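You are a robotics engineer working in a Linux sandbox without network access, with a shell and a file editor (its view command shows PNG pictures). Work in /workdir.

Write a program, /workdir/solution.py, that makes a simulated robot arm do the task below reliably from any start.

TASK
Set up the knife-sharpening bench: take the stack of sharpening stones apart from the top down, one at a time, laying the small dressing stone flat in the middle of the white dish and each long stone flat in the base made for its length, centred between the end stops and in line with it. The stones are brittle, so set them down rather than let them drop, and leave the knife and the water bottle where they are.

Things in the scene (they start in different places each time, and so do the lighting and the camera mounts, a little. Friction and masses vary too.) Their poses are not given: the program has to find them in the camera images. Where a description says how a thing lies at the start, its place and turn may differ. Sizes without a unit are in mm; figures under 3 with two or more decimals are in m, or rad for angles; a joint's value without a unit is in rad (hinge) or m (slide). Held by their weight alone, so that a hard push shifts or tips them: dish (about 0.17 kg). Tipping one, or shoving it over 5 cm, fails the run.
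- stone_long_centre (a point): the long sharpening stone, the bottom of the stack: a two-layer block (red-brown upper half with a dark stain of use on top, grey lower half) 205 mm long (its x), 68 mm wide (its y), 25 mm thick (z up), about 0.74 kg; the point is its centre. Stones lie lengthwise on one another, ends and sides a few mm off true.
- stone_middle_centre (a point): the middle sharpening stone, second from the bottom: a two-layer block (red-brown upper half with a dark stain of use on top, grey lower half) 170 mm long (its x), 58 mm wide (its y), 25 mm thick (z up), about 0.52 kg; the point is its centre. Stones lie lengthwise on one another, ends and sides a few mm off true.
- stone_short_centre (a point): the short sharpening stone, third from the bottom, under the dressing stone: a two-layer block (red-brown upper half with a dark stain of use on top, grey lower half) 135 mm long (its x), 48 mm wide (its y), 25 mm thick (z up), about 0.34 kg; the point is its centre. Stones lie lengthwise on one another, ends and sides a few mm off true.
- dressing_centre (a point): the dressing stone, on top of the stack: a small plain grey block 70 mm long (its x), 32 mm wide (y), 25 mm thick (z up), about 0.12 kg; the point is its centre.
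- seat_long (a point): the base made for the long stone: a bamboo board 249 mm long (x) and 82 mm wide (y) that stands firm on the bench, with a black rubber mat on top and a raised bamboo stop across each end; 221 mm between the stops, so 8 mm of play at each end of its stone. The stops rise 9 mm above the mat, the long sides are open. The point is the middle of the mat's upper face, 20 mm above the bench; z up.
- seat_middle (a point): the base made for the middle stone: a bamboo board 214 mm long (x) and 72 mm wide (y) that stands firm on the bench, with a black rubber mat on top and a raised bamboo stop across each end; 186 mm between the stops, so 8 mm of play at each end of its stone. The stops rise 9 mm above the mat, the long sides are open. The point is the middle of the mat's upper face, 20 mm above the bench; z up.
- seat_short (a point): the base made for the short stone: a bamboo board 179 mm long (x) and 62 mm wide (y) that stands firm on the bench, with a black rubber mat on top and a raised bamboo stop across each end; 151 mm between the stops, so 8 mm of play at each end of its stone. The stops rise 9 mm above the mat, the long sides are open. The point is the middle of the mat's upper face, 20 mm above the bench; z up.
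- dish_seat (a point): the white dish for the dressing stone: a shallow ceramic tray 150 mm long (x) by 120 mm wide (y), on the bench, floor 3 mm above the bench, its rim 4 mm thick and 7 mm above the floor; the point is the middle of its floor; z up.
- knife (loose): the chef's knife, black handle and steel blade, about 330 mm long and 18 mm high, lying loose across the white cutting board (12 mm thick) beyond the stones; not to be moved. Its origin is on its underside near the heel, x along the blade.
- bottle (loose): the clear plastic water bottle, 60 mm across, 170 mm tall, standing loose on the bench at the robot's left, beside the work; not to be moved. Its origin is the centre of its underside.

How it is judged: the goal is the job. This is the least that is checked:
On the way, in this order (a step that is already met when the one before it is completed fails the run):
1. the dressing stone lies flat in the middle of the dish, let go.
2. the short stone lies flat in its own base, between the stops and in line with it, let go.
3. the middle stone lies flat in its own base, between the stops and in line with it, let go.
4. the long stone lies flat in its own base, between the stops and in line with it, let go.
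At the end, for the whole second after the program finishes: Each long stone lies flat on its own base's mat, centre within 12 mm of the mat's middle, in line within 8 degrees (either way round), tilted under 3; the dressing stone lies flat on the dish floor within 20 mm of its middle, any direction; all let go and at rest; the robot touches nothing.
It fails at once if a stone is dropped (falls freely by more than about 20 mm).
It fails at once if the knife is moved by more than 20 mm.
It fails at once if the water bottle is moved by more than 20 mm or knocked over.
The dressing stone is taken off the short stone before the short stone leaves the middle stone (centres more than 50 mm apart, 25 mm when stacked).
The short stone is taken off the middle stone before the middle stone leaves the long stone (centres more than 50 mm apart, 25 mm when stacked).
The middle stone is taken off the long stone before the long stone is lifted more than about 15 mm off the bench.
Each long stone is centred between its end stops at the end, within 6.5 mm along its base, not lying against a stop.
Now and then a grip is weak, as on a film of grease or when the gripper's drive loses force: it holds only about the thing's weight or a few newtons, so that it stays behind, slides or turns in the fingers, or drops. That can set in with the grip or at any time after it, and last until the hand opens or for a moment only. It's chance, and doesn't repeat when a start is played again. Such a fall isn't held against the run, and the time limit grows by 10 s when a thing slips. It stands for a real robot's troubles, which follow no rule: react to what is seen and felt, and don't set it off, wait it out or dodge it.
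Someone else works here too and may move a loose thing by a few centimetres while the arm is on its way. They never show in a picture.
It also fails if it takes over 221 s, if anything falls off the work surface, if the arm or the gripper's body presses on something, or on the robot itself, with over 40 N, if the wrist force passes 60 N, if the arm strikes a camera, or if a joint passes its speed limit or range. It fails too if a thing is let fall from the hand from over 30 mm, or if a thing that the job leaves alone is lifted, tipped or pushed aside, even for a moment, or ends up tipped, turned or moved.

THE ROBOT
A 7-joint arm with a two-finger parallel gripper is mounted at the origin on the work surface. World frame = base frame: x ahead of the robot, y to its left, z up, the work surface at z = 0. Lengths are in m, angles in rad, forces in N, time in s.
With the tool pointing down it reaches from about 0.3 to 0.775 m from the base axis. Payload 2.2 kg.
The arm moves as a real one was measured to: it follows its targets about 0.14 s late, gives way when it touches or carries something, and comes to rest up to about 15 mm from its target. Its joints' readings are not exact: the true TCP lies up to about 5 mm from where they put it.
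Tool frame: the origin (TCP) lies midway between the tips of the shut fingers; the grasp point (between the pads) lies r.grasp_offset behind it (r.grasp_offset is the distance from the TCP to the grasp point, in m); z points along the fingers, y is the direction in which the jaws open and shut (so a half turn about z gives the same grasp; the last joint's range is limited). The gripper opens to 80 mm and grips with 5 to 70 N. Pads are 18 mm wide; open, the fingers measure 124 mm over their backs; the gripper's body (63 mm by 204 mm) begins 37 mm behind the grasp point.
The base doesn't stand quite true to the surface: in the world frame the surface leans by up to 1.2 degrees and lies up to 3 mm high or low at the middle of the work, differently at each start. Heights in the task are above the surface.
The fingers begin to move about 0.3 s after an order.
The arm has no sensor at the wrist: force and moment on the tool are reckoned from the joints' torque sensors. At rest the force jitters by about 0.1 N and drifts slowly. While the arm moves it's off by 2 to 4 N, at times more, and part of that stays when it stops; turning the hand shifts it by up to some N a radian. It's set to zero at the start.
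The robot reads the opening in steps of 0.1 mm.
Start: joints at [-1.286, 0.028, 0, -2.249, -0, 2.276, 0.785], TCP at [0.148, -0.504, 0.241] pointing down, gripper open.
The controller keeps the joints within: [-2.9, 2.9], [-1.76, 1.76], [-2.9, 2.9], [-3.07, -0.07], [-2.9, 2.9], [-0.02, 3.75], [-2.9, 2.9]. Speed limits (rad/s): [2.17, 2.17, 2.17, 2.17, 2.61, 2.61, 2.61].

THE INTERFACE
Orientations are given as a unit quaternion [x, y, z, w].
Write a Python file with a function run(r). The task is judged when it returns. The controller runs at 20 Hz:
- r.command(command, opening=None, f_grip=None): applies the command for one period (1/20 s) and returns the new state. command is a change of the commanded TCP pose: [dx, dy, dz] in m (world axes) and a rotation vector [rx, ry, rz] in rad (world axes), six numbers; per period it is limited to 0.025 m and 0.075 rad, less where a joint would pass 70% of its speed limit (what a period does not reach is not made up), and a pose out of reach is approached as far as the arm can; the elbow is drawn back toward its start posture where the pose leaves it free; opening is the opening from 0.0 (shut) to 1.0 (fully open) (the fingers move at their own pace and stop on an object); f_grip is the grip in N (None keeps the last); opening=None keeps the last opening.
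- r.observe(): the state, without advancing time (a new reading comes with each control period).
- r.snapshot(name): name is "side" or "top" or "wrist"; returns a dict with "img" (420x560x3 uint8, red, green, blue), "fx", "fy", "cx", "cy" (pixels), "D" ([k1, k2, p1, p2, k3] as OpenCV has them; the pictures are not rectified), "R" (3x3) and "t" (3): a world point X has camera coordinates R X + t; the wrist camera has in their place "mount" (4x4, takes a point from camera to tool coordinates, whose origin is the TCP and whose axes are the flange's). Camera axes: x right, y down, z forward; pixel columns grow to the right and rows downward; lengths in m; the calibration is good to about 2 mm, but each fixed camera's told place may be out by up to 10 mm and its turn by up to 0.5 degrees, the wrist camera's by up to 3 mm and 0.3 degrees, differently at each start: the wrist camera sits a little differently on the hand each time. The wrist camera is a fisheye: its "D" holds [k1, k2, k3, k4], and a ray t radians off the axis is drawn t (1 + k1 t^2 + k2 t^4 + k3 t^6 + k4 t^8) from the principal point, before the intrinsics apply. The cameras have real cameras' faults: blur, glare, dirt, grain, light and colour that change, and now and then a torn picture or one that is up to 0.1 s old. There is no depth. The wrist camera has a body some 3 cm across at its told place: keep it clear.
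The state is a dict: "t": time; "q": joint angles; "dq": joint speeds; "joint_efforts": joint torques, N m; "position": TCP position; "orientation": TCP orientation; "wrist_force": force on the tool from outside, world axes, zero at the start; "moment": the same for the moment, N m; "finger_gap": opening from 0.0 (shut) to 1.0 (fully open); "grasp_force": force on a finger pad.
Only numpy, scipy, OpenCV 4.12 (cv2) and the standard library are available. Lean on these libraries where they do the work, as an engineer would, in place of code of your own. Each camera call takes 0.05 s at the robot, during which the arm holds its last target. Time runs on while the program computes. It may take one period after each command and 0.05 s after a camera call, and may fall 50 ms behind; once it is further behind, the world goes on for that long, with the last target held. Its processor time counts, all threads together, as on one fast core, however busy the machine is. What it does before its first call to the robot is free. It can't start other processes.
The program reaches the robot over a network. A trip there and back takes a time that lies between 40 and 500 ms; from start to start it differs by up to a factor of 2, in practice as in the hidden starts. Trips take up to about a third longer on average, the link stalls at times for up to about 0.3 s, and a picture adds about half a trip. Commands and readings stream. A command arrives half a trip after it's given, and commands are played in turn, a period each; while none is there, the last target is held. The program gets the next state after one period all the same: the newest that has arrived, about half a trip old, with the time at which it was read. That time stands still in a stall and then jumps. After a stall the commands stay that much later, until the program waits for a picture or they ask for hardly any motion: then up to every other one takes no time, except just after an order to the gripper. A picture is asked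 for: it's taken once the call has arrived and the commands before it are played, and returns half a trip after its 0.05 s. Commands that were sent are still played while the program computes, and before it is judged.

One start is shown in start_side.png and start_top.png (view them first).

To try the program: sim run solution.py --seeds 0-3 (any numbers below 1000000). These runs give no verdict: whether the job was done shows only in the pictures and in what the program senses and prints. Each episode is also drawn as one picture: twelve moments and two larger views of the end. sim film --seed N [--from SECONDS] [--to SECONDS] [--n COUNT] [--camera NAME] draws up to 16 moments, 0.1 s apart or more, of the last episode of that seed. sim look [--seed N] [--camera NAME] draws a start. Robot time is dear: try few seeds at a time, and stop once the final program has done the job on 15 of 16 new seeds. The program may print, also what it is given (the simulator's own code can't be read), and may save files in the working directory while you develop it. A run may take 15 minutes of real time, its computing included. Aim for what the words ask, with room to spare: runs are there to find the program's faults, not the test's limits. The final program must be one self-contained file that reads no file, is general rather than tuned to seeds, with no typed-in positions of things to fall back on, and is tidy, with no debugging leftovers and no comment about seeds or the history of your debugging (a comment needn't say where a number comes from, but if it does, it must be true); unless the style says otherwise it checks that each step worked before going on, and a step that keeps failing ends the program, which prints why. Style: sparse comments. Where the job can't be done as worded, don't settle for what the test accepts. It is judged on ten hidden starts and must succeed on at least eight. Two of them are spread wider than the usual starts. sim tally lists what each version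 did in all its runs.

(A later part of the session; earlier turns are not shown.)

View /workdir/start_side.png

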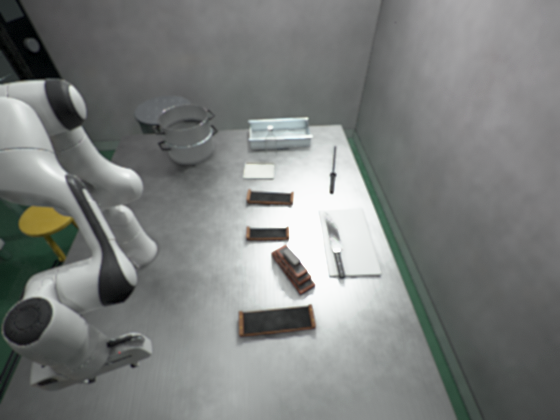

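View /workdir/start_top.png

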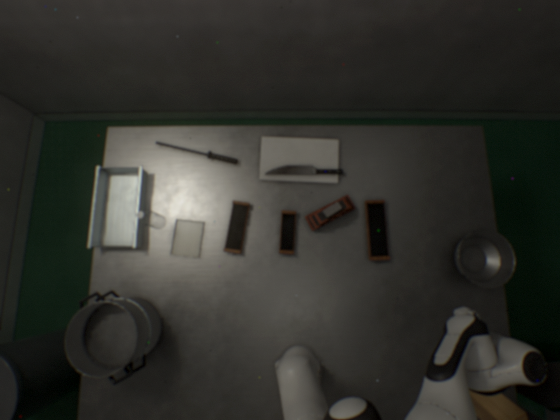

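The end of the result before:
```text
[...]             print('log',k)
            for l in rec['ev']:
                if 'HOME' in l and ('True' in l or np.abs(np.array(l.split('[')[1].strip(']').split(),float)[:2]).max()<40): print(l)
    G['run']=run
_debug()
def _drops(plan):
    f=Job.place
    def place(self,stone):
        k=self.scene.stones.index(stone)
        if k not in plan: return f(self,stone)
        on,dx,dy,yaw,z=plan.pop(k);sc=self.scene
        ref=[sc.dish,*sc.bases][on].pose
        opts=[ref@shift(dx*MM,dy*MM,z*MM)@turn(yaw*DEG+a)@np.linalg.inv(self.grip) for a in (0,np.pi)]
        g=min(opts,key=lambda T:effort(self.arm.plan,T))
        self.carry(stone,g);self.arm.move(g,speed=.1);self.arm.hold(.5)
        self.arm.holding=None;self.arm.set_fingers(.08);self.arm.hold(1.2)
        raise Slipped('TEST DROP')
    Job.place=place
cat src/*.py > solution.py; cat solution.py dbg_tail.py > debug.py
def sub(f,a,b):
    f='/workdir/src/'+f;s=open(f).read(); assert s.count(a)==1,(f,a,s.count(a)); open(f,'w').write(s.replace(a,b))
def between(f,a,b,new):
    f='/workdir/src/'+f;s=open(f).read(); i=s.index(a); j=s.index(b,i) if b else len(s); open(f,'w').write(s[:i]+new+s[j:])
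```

```bash
cd /workdir && grep -n "long stone" data/run13.txt | grep -v "fit " | head -40; echo; awk '$1>135' data/run13.txt | cut -c1-210 | grep -v "fit measure_grip" | head -110
```

```bash
cd /workdir && awk '$1>140' data/run14.txt | cut -c1-210 | grep -v "fit measure_grip" | head -110; sim tally
```

```text
8:   long stone[452.3 219.9   3.6   0.1   0.   48.7] 
180: 104.5     find long stone [451.2 218.9  -1.5   0.1   0.1  48.4] 1.00
181: 104.5 HOME long stone False [ 104.9 -176.1  -25.7   -0.     0.1   56.4]
191: 121.1     loose long stone True [376.2 466.   10.6 -21.7   1.   -7.1]
193: 123.4     loose long stone True [376.5 466.7  10.8 -21.4   0.7  -7.1]
196: 123.4 HOME long stone False [ -7.5  58.2  -7.6 -21.4   0.5   0.6]
217: 141.3     loose long stone True [373.4 474.8  10.  -18.4   0.6 -11.9]
219: 143.5     loose long stone True [373.7 475.3  10.3 -18.6   0.2 -11.8]
220: 143.5 HOME long stone False [-11.4  66.3  -8.1 -18.6   0.8  -4.1]
241: 161.6     loose long stone True [370.7 474.1  10.5 -18.3   0.1 -12. ]
243: 163.8     loose long stone True [370.8 474.5  10.4 -18.5   0.1 -11.9]
244: 163.8 HOME long stone False [-14.1  65.2  -8.  -18.5   0.7  -4.2]
265: 181.8     loose long stone True [368.3 474.1  10.6 -17.8  -0.4 -12.5]
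267: 184.0     loose long stone True [368.6 474.5  10.6 -18.    0.1 -12.4]
268: 184.0 HOME long stone False [-16.3  64.9  -7.8 -18.    0.7  -4.7]
289: 201.8     loose long stone True [366.  473.8  10.9 -17.9  -0.5 -12.9]
291: 204.0     loose long stone True [366.3 474.2  10.8 -18.1   0.  -12.8]
292: 204.0 HOME long stone False [-18.6  64.2  -7.6 -18.1   0.7  -5.1]
313: 221.9     loose long stone True [363.8 473.4  11.5 -17.9  -0.5 -13.4]
315: 224.2     loose long stone True [364.  473.9  11.1 -18.   -0.2 -13.3]
316: 224.2 HOME long stone False [-20.8  63.6  -7.3 -18.    0.5  -5.7]

   dressing stone[452.5 219.8  78.6   0.1   0.   48.7] 
   short stone[452.4 219.8  53.6   0.1   0.   48.7] 
   middle stone[452.4 219.8  28.6   0.1   0.   48.7] 
   long stone[452.3 219.9   3.6   0.1   0.   48.7] 
   dish[ 556.1 -422.4    2.6    0.1    0.1    4.1] 
   short base[464.7  22.5   3.2   0.1   0.1  -2.6] 
   middle base[ 429.6 -164.6    3.1    0.1    0.1   -0. ] 
   long base[371.7 407.8   4.3   0.    0.1  -8. ]
 139.2 LOOK 45 view_from_above tool [309.8 478.7 136.3   0.2  -0.2  -7.2] err [ 1.5  2.1  1.3  0.1 -0.2  0.1] F [ 3.7 -0.4  0.1] bias [ 1.1 -0.2 -4.4] gap 80.0 gf 0
 139.2     fit track long stone [373.4 477.9  11.5   0.    0.2  -9.4] d [-5.6  9.7 -0.3 -0.   0.  -2.2] 0.34
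 141.3 LOOK 46 view_from_above tool [309.3 477.4 205.8   0.1  -0.1  -7.4] err [ 1.   0.9  1.2  0.1 -0.2 -0.2] F [ 3.6 -1.1 -0.1] bias [ 1.8  1.1 -3.9] gap 80.0 gf 0
 141.3     loose long stone True [373.4 474.8  10.  -18.4   0.6 -11.9]
 143.5 LOOK 47 view_from_above tool [307.1 492.8 134.    0.   -0.1 -11.9] err [ 1.2 -0.5 -1.   0.  -0.1  0.1] F [ 2.4 -0.7  0.8] bias [ 2.   1.5 -3.4] gap 80.0 gf 0
 143.5     loose long stone True [373.7 475.3  10.3 -18.6   0.2 -11.8]
 143.5 HOME long stone False [-11.4  66.3  -8.1 -18.6   0.8  -4.1]
 147.2 LOOK 48 pick tool [374.4 483.   46.2  -7.8   0.6 -11.7] err [-1.   0.3 -0.2  0.2  0.3  0.1] F [ 3.4 -0.2  0.4] bias [ 2.3  1.2 -3.9] gap 80.0 gf 0
 147.2     fit track long stone [373.8 474.7  11.1 -19.    0.3 -11.9] d [ 0.2 -0.8  0.6 -0.4  0.1 -0.1] 1.00
 149.1 LOOK 49 pick tool [373.7 479.   21.5  -8.    0.5 -11.8] err [-1.   0.3 -0.1  0.   0.2  0.1] F [2.8 1.  2.1] bias [ 2.2  1.  -4. ] gap 80.0 gf 0
 149.1     fit track long stone [373.6 474.8  12.  -19.8   0.4 -12. ] d [-0.2 -0.3  0.8 -0.8  0.1 -0.1] 1.00
 151.7 LOOK 50 lift tool [372.9 477.5  40.8  -8.1   0.6 -12. ] err [-1.8 -1.3 -0.8 -0.1  0.3 -0.1] F [ 3.2 -0.  -9.6] bias [ 2.2  1.  -4. ] gap 68.0 gf 59
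 151.7   grip True [  1.4  -0.1 -16.2   0.   -0.1  -0.1] to seat [-11.5  65.9   6.4  -8.1   0.7  -4.4]
 153.7 LOOK 51 touch_down tool [372.3 476.9  30.1  -8.2   0.7 -12. ] err [-0.5 -0.6  6.1 -0.1  0.   0.1] F [ 2.9  0.3 -4.8] bias [ 1.2 -0.2 -4.4] gap 68.0 gf 59
 159.5 LOOK 52 view_from_above tool [305.9 491.2 136.2   0.1  -0.2 -11.9] err [ 1.3  2.1  1.2  0.1 -0.2  0.1] F [ 3.4  0.4 -0.7] bias [ 1.2 -0.2 -4.4] gap 80.0 gf 0
 159.5     fit track long stone [371.9 479.3   6.3   0.    0.2 -11.7] d [-2.1  4.6 -5.7 -0.   0.   0.3] 0.52
 161.6 LOOK 53 view_from_above tool [305.4 489.9 205.6   0.1  -0.2 -12.1] err [ 0.8  0.9  1.2  0.1 -0.2 -0.1] F [ 2.6 -0.3 -0.2] bias [ 1.8  1.1 -3.9] gap 80.0 gf 0
 161.6     loose long stone True [370.7 474.1  10.5 -18.3   0.1 -12. ]
 163.8 LOOK 54 view_from_above tool [303.4 490.7 134.1   0.   -0.1 -11.9] err [ 0.3 -1.8 -0.9  0.  -0.1  0. ] F [ 3.1 -0.7  0.4] bias [ 2.   1.6 -3.5] gap 80.0 gf 0
 163.8     loose long stone True [370.8 474.5  10.4 -18.5   0.1 -11.9]
 163.8 HOME long stone False [-14.1  65.2  -8.  -18.5   0.7  -4.2]
 167.5 LOOK 55 pick tool [371.9 482.8  46.1  -7.8   0.5 -11.8] err [-0.6  0.9 -0.3  0.2  0.3  0.2] F [ 2.3 -0.3 -0. ] bias [ 1.8  0.4 -4. ] gap 80.0 gf 0
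 167.5     fit track long stone [370.7 473.8  12.4 -20.   -0.1 -12. ] d [-0.  -1.4  1.6 -1.5 -0.2 -0.2] 1.00
 169.4 LOOK 56 pick tool [370.6 477.7  22.5  -7.8   0.3 -12. ] err [-0.9 -0.1  0.9  0.2  0.3 -0. ] F [3.1 0.1 1.2] bias [ 1.9  0.6 -4.1] gap 80.0 gf 0
 169.4     fit track long stone [370.6 474.   12.3 -19.8   0.2 -12.1] d [-0.1  0.2  0.   0.2  0.3  0. ] 1.00
 172.0 LOOK 57 lift tool [369.5 477.1  40.8  -8.    0.5 -12.1] err [-2.  -0.7 -0.7  0.1  0.5 -0.1] F [ 3.3 -0.5 -8.1] bias [ 1.9  0.6 -4.1] gap 68.5 gf 59
 172.0   grip True [  2.1   0.2 -16.1   0.    0.   -0. ] to seat [-14.   65.4   6.4  -8.    0.7  -4.5]
 173.9 LOOK 58 touch_down tool [369.2 476.7  29.1  -8.    0.4 -12.1] err [-0.3 -0.4  4.8 -0.  -0.   0.1] F [ 2.5  0.6 -5.3] bias [ 1.3 -0.3 -4.4] gap 68.5 gf 59
 179.7 LOOK 59 view_from_above tool [303.8 491.1 136.2   0.1  -0.3 -11.8] err [ 1.4  2.   1.2  0.  -0.3  0.3] F [ 3.3 -0.3 -0.7] bias [ 1.3 -0.3 -4.4] gap 80.0 gf 0
 179.7     fit track long stone [369.9 479.1   6.8   0.    0.1 -12.2] d [-1.8  4.5 -5.6 -0.   0.  -0.1] 0.52
 181.8 LOOK 60 view_from_above tool [303.2 489.9 205.    0.1  -0.2 -12.1] err [ 0.8  0.8  0.9  0.  -0.2 -0. ] F [ 3.3 -0.4 -0.8] bias [ 1.9  1.1 -3.9] gap 80.0 gf 0
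 181.8     loose long stone True [368.3 474.1  10.6 -17.8  -0.4 -12.5]
 184.0 LOOK 61 view_from_above tool [301.  491.2 134.3   0.   -0.1 -12.4] err [ 0.3 -1.8 -0.7 -0.  -0.1  0.1] F [ 3.7 -1.8 -0.1] bias [ 2.1  1.5 -3.6] gap 80.0 gf 0
 184.0     loose long stone True [368.6 474.5  10.6 -18.    0.1 -12.4]
 184.0 HOME long stone False [-16.3  64.9  -7.8 -18.    0.7  -4.7]
 187.6 LOOK 62 pick tool [369.6 482.7  46.2  -7.8   0.4 -12.2] err [-0.6  0.9 -0.3  0.2  0.3  0.2] F [ 3.7 -0.7  0.4] bias [ 1.8  0.3 -4. ] gap 80.0 gf 0
 187.6     fit track long stone [368.3 473.8  12.6 -19.5  -0.3 -12.5] d [-0.2 -1.4  1.7 -1.5 -0.3 -0.3] 1.00
 189.5 LOOK 63 pick tool [368.3 477.5  22.5  -7.8   0.2 -12.6] err [-0.8 -0.1  0.9  0.3  0.4 -0.1] F [ 3.  -0.9  0.6] bias [ 2.   0.6 -4.1] gap 80.0 gf 0
 189.5     fit track long stone [368.2 474.   12.4 -19.3  -0.1 -12.6] d [-0.1  0.3 -0.1  0.3  0.2 -0. ] 1.00
 192.1 LOOK 64 lift tool [367.3 476.8  40.9  -8.    0.3 -12.7] err [-1.8 -0.8 -0.7  0.1  0.6 -0.2] F [ 4.1  0.5 -7.7] bias [ 2.   0.6 -4.1] gap 68.4 gf 59
 192.1   grip True [  2.2   0.2 -15.7  -0.   -0.2   0.1] to seat [-16.1  64.8   6.9  -8.    0.3  -4.9]
 194.0 LOOK 65 touch_down tool [366.9 476.3  29.4  -8.    0.3 -12.6] err [-0.3 -0.5  5.4 -0.  -0.   0.1] F [ 3.   0.2 -5.1] bias [ 1.6 -0.4 -4.4] gap 68.4 gf 59
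 199.7 LOOK 66 view_from_above tool [301.5 491.2 136.2   0.   -0.4 -12.1] err [ 1.3  2.   1.2 -0.1 -0.4  0.4] F [ 3.4  0.1 -0.8] bias [ 1.6 -0.4 -4.4] gap 80.0 gf 0
 199.7     fit track long stone [367.3 478.9   6.7   0.    0.1 -12.6] d [-2.2  4.6 -5.7 -0.   0.  -0.1] 0.51
 201.8 LOOK 67 view_from_above tool [300.9 490.  205.1   0.1  -0.3 -12.5] err [ 0.6  0.8  1.2  0.  -0.3 -0. ] F [ 3.1 -0.6 -0.6] bias [ 2.1  1.  -3.9] gap 80.0 gf 0
 201.8     loose long stone True [366.  473.8  10.9 -17.9  -0.5 -12.9]
 204.0 LOOK 68 view_from_above tool [298.6 491.3 134.    0.   -0.1 -12.7] err [ 0.1 -1.8 -1.  -0.  -0.1  0.1] F [ 3.5 -1.3 -0.1] bias [ 2.2  1.5 -3.5] gap 80.0 gf 0
 204.0     loose long stone True [366.3 474.2  10.8 -18.1   0.  -12.8]
 204.0 HOME long stone False [-18.6  64.2  -7.6 -18.1   0.7  -5.1]
 207.6 LOOK 69 pick tool [367.5 482.3  46.2  -7.9   0.3 -12.6] err [-0.4  0.8 -0.2  0.2  0.2  0.2] F [ 2.9 -0.2 -0.6] bias [ 1.8  0.2 -4. ] gap 80.0 gf 0
 207.6     fit track long stone [365.9 473.5  12.7 -19.5  -0.4 -12.9] d [-0.2 -1.3  1.6 -1.3 -0.4 -0.3] 1.00
 209.6 LOOK 70 pick tool [366.2 477.2  22.6  -7.8   0.1 -13. ] err [-0.6 -0.2  1.   0.3  0.4 -0.1] F [2.6 0.1 1.8] bias [ 2.   0.6 -4.1] gap 80.0 gf 0
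 209.6     fit track long stone [365.9 473.7  12.7 -19.3  -0.2 -13. ] d [-0.1  0.2  0.   0.2  0.2 -0. ] 1.00
 212.1 LOOK 71 lift tool [365.1 476.5  40.9  -8.    0.2 -13.1] err [-1.7 -0.9 -0.7  0.1  0.6 -0.2] F [ 3.1  0.2 -7.6] bias [ 2.   0.6 -4.1] gap 68.5 gf 59
 212.1   grip True [  1.9   0.1 -15.4  -0.   -0.1   0.1] to seat [-18.4  64.2   7.2  -8.    0.3  -5.3]
 214.1 LOOK 72 touch_down tool [364.7 476.   29.6  -8.    0.2 -13. ] err [-0.3 -0.5  5.6 -0.  -0.   0.1] F [ 2.4  0.3 -5.1] bias [ 1.6 -0.4 -4.3] gap 68.5 gf 59
 219.9 LOOK 73 view_from_above tool [299.4 491.2 136.2   0.   -0.5 -12.5] err [ 1.5  1.8  1.2 -0.1 -0.5  0.4] F [ 4.3 -0.1 -0.4] bias [ 1.6 -0.4 -4.3] gap 80.0 gf 0
 219.9     fit track long stone [364.9 478.5   7.3   0.    0.1 -13.1] d [-2.2  4.6 -5.4 -0.   0.  -0.2] 0.51
 221.9 LOOK 74 view_from_above tool [298.9 490.4 203.4   0.   -0.3 -13. ] err [ 0.9  0.9 -0.4 -0.1 -0.3 -0.1] F [ 3.5 -0.3 -1.4] bias [ 2.1  1.  -3.9] gap 80.0 gf 0
 221.9     loose long stone True [363.8 473.4  11.5 -17.9  -0.5 -13.4]
 224.2 LOOK 75 view_from_above tool [296.8 491.2 135.    0.   -0.1 -13.2] err [ 0.4 -2.1 -0.  -0.  -0.1  0.1] F [ 3.1 -0.4  0.2] bias [ 2.2  1.7 -4.2] gap 80.0 gf 0
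 224.2     loose long stone True [364.  473.9  11.1 -18.   -0.2 -13.3]
 224.2 HOME long stone False [-20.8  63.6  -7.3 -18.    0.5  -5.7]
```

```text
   short base[466.7 333.3  -0.4  -0.3   0.2  -6.6] 
   middle base[ 534.2 -222.1   -6.1   -0.     0.     6.2]
   dressing stone[474.7 -17.7  72.8  -0.2   0.1 -11. ] 
   short stone[474.6 -17.7  47.8  -0.2   0.1 -11. ] 
   middle stone[474.6 -17.8  22.8  -0.2   0.1 -11. ] 
   long stone[474.5 -17.9  -2.2  -0.2   0.1 -11. ] 
   dish[ 591.4 -396.    -1.4   -0.2    0.2   -3.4] 
   short base[468.3 333.3  -3.7  -0.2   0.1  -6.6] 
   middle base[513.9 157.1  -2.8  -0.2   0.2   7.3] 
   long base[ 515.1 -225.7   -1.5   -0.2    0.2    6.4]
 148.0 LOOK 49 view_from_above tool [ 424.5 -144.9  194.1   -0.     0.  -123.6] err [ 0.1 -1.3 -2.5  0.   0.   0. ] F [-1.5 -1.4 -1.6] bias [ 1.   0.5 -0.3] gap 80.0 gf 0
 148.0     loose long stone True [ 362.6 -189.3   19.2   27.3   -1.1 -123.8]
 150.5 LOOK 50 view_from_above tool [ 397.9 -131.6  104.2   -0.    -0.  -123.9] err [-0.8 -2.5 -1.9  0.   0.  -0.1] F [-0.6 -1.9 -0.9] bias [ 1.2  0.  -1.7] gap 80.0 gf 0
 150.5     loose long stone True [ 363.5 -188.6   18.8   26.9   -1.1 -123.6]
 150.5 HOME long stone False [-146.6   53.6   -0.   -25.6  -11.    49.3]
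 153.2 LOOK 51 pick tool [ 358.  -184.2   49.8    8.    -0.9 -124.2] err [-0.   0.1 -0.6  0.1 -0.1 -0.6] F [-1.  -0.9 -0.3] bias [ 1.1 -0.6 -2.8] gap 80.0 gf 0
 153.2     fit track long stone [ 363.6 -188.    18.3   27.5   -1.2 -123.7] d [-0.6 -0.5 -0.3  0.6 -0.1 -0. ] 1.00
 155.3 LOOK 52 pick tool [ 360.8 -185.6   24.4    8.    -1.2 -124.2] err [ 0.1  0.3 -0.8 -0.1  0.  -0.4] F [-1.6 -1.2 -0.4] bias [ 1.1 -1.5 -3.3] gap 80.0 gf 0
 155.3     fit track long stone [ 363.6 -188.    18.3   27.2   -0.9 -123.5] d [ 0.   0.  -0.  -0.3  0.3  0. ] 1.00
 158.0 LOOK 53 lift tool [ 359.5 -187.1   49.6    8.2   -1.6 -123.7] err [-1.2 -1.3  4.5 -0.4  0.1  0. ] F [-0.2 -1.2 -6.8] bias [ 1.1 -1.5 -3.3] gap 69.9 gf 60
 158.0   grip False [ 0.1 -1.6 -6.7 -0.   0.5 -0. ] to seat [-151.2   55.7   24.    -8.    -2.8   50. ]
 160.7 LOOK 54 touch_down tool [ 361.6 -181.5   24.6    8.2   -0.6 -124.6] err [ 2.2  5.6  3.5  0.7 -0.6 -0.9] F [-3.  -0.5 -2.2] bias [-0.7  1.4  1.4] gap 69.9 gf 61
 165.8 LOOK 55 view_from_above tool [ 405.2 -120.    87.    -0.1    0.3 -123.8] err [ 3.2  4.6 -4.2  0.3 -0.1  0.7] F [-1.6 -1.7 -1.9] bias [-0.7  1.4  1.4] gap 80.0 gf 0
 165.8     fit track long stone [ 359.1 -180.5   12.    -0.    -0.3 -124.1] d [ 0.3 -2.  -6.2  0.  -0.   0.5] 0.35
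 168.2 LOOK 56 view_from_above tool [ 403.4 -125.4  195.8   -0.2    0.4 -124.4] err [ 1.3 -0.8 -0.9  0.4 -0.1  0.1] F [-1.9 -1.3 -2.1] bias [ 0.4  1.2 -1.3] gap 80.0 gf 0
 168.2     loose long stone True [ 363.1 -185.2   18.6   26.2   -1.4 -124.3]
 170.7 LOOK 57 view_from_above tool [ 398.  -124.6  103.     0.1   -0.6 -124.1] err [-1.9  0.9 -2.6 -0.5  0.2  0.3] F [-1.4 -1.6  0.3] bias [ 1.3  0.6 -1.7] gap 80.0 gf 0
 170.7     loose long stone True [ 364.1 -184.3   18.3   25.9   -1.6 -124.2]
 170.7 HOME long stone False [-145.5   57.9   -0.5  -24.9   -9.9   48.8]
 173.4 LOOK 58 pick tool [ 359.3 -180.3   49.6    8.1   -1.4 -125. ] err [ 0.2 -0.5 -0.4  0.1 -0.2 -0.7] F [-2.6 -0.6 -0.4] bias [ 0.1  1.4 -3. ] gap 80.0 gf 0
 173.4     fit track long stone [ 364.1 -183.9   17.8   26.5   -1.1 -124.2] d [-0.3 -0.4 -0.3  0.6  0.5 -0.2] 1.00
 175.4 LOOK 59 pick tool [ 362.3 -179.6   24.     7.9   -0.6 -123.8] err [ 0.9  2.3 -0.8  0.5 -0.2  0.4] F [-2.1 -1.   1.1] bias [ 0.4  1.2 -3.5] gap 80.0 gf 0
 175.4     fit track long stone [ 364.3 -183.7   17.7   26.2   -1.  -124.1] d [-0.3 -0.  -0.1 -0.3  0.2  0. ] 1.00
 178.2 LOOK 60 lift tool [ 360.3 -183.8   49.2    8.2   -1.  -124. ] err [-1.1 -1.9  4.5 -0.  -0.2  0.2] F [-1.  -1.8 -6.6] bias [ 0.4  1.2 -3.5] gap 69.9 gf 60
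 178.2   grip True [ 2.6 -1.9 -8.4  0.  -0.5 -0.1] to seat [-151.6   57.1   21.8   -8.2   -2.4   49.5]
 183.3 LOOK 61 place tool [ 514.7 -221.5   54.7    0.8    0.4    6.5] err [ 2.2  2.6 -6.7  1.  -0.1  0. ] F [-2.1  2.5 -7.4] bias [-0.8  2.1  0.6] gap 69.9 gf 60
 183.3   grip True [ 4.6 -1.7 -8.3  0.  -0.5  0.1] to seat [ 4.5  2.6 27.9  1.  -0.2  0.2]
 185.2 LOOK 62 place tool [ 510.8 -223.5   43.6    0.1    0.5    6.3] err [ 0.3  1.  -1.2  0.3 -0.1  0.1] F [-0.8  2.5 -6.4] bias [ 0.5  1.8 -1.8] gap 69.9 gf 60
 185.2   grip True [ 0.8 -1.7 -8.4  0.1 -0.5  0.3] to seat [-3.4  0.9 16.7  0.4 -0.1  0.3]
 185.2     fit update_home long base [ 517.7 -224.1   -3.6   -0.2    0.2    6.4] d [ 2.8  1.4 -2.  -0.   0.   0. ] 0.82
 185.2     fit update_home long base [ 517.7 -224.1   -3.6   -0.2    0.2    6.4] d [ 2.8  1.4 -2.1 -0.   0.   0.1] 0.82
 186.8 LOOK 63 place tool [ 516.3 -222.3   43.3   -0.3    0.7    6.1] err [-0.5  0.1  0.6 -0.  -0.   0. ] F [-0.9  2.5 -7.1] bias [ 0.5  1.7 -2.3] gap 69.9 gf 60
 186.8   grip True [ 1.2 -1.8 -8.4  0.1 -0.5  0.4] to seat [-0.2  0.  18.6  0.  -0.   0.1]
 186.8     fit update_home long base [ 517.6 -224.9   -3.7   -0.2    0.2    6.4] d [-0.2 -0.8 -0.1 -0.   0.   0. ] 0.80
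 186.8     fit update_home long base [ 517.6 -224.9   -3.8   -0.2    0.2    6.4] d [-0.2 -0.8 -0.2 -0.   0.   0. ] 0.80
 188.6 LOOK 64 place tool [ 516.1 -222.5   38.    -0.4    0.7    6.1] err [-0.2  0.7  6.3 -0.1  0.   0. ] F [-7.2  4.8  5. ] bias [-0.4  2.  -1.8] gap 69.9 gf 60
 188.6   grip True [ 0.9 -1.8 -8.8  0.1 -0.5  0.2] to seat [-0.5  0.6 12.9 -0.1  0.1 -0.2]
 188.6     fit update_home long base [ 517.6 -224.4   -3.6   -0.2    0.2    6.4] d [ 0.1  0.4  0.1 -0.  -0.   0. ] 0.83
 188.6     fit update_home long base [ 517.6 -224.4   -3.6   -0.2    0.2    6.5] d [ 0.1  0.4  0.1 -0.  -0.   0. ] 0.83
 190.2 LOOK 65 touch_down tool [ 516.1 -222.5   38.1   -0.5    0.8    6.1] err [-0.5  0.1  4.2 -0.2  0.1 -0.2] F [-3.1  2.7 -2.4] bias [-0.4  2.  -1.8] gap 69.9 gf 60
 194.2 LOOK 66 view_from_above tool [ 449.2 -230.3   87.5    0.3    0.1    6.3] err [ 1.9 -0.2 -1.9  0.3  0.2 -0. ] F [-1.2  1.8 -0.8] bias [-0.4  2.  -1.8] gap 80.0 gf 0
 194.2     fit track long stone [ 516.8 -227.1   20.4   -0.2    0.2    6.4] d [-0.7 -2.8  4.   0.   0.   0.1] 0.63
 196.6 LOOK 67 view_from_above tool [ 448.4 -230.2  196.1    0.2   -0.     6.2] err [ 1.1 -0.  -0.1  0.2 -0.  -0.1] F [-1.2  1.7 -1.7] bias [ 1.2  1.2 -2.4] gap 80.0 gf 0
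 196.6     loose long stone True [ 515.9 -218.2   20.6   -0.2    0.2    5.6]
 199.1 LOOK 68 view_from_above tool [ 444.4 -223.6  106.5    0.     0.1    5.8] err [-1.7 -0.4 -2.   0.   0.1  0.2] F [-1.2  2.3 -1.4] bias [ 1.9  0.8 -2.3] gap 80.0 gf 0
 199.1     loose long stone True [ 516.  -218.    20.3   -0.2    0.2    5.7]
 199.1     fit update_home long base [ 515.4 -223.8   -1.4   -0.2    0.2    6.5] d [-2.1  0.8  2.2  0.   0.   0.1] 0.99
 199.1     fit update_home long base [ 515.4 -223.8   -1.3   -0.2    0.2    6.5] d [-2.2  0.8  2.3  0.   0.   0.1] 0.99
 199.1 HOME long stone True [ 1.1  5.7  1.7  0.   0.  -0.9]
version 1, probe.py: 2 runs, on seeds 1-2; peak wrist force 1 N, highest fall 0 mm, largest shift of a thing to be left alone 0 mm
version 2, probe2.py: 1 runs, on seeds 3; peak wrist force 1 N, highest fall 0 mm, largest shift of a thing to be left alone 0 mm
version 3, probe3.py: 1 runs, on seeds 17; peak wrist force 2 N, highest fall 0 mm, largest shift of a thing to be left alone 0 mm
version 4, debug.py: 2 runs, on seeds 0-1; peak wrist force 6 N, highest fall 1 mm, largest shift of a thing to be left alone 0 mm
version 5, debug.py: 2 runs, on seeds 0-1; peak wrist force 10 N, highest fall 0 mm, largest shift of a thing to be left alone 0 mm
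version 6, debug.py: 4 runs, on seeds 2-5; peak wrist force 16 N, highest fall 0 mm, largest shift of a thing to be left alone 6 mm
version 7, debug.py: 4 runs, on seeds 6-9; peak wrist force 60 N, highest fall 0 mm, largest shift of a thing to be left alone 0 mm
version 8, dropA.py: 1 runs, on seeds 4; peak wrist force 19 N, highest fall 2 mm, largest shift of a thing to be left alone 0 mm
version 9, dropB.py: 1 runs, on seeds 4; peak wrist force 14 N, highest fall 3 mm, largest shift of a thing to be left alone 0 mm
version 10, dropC.py: 1 runs, on seeds 9; peak wrist force 22 N, highest fall 2 mm, largest shift of a thing to be left alone 0 mm
The program as it stands hasn't run.
```

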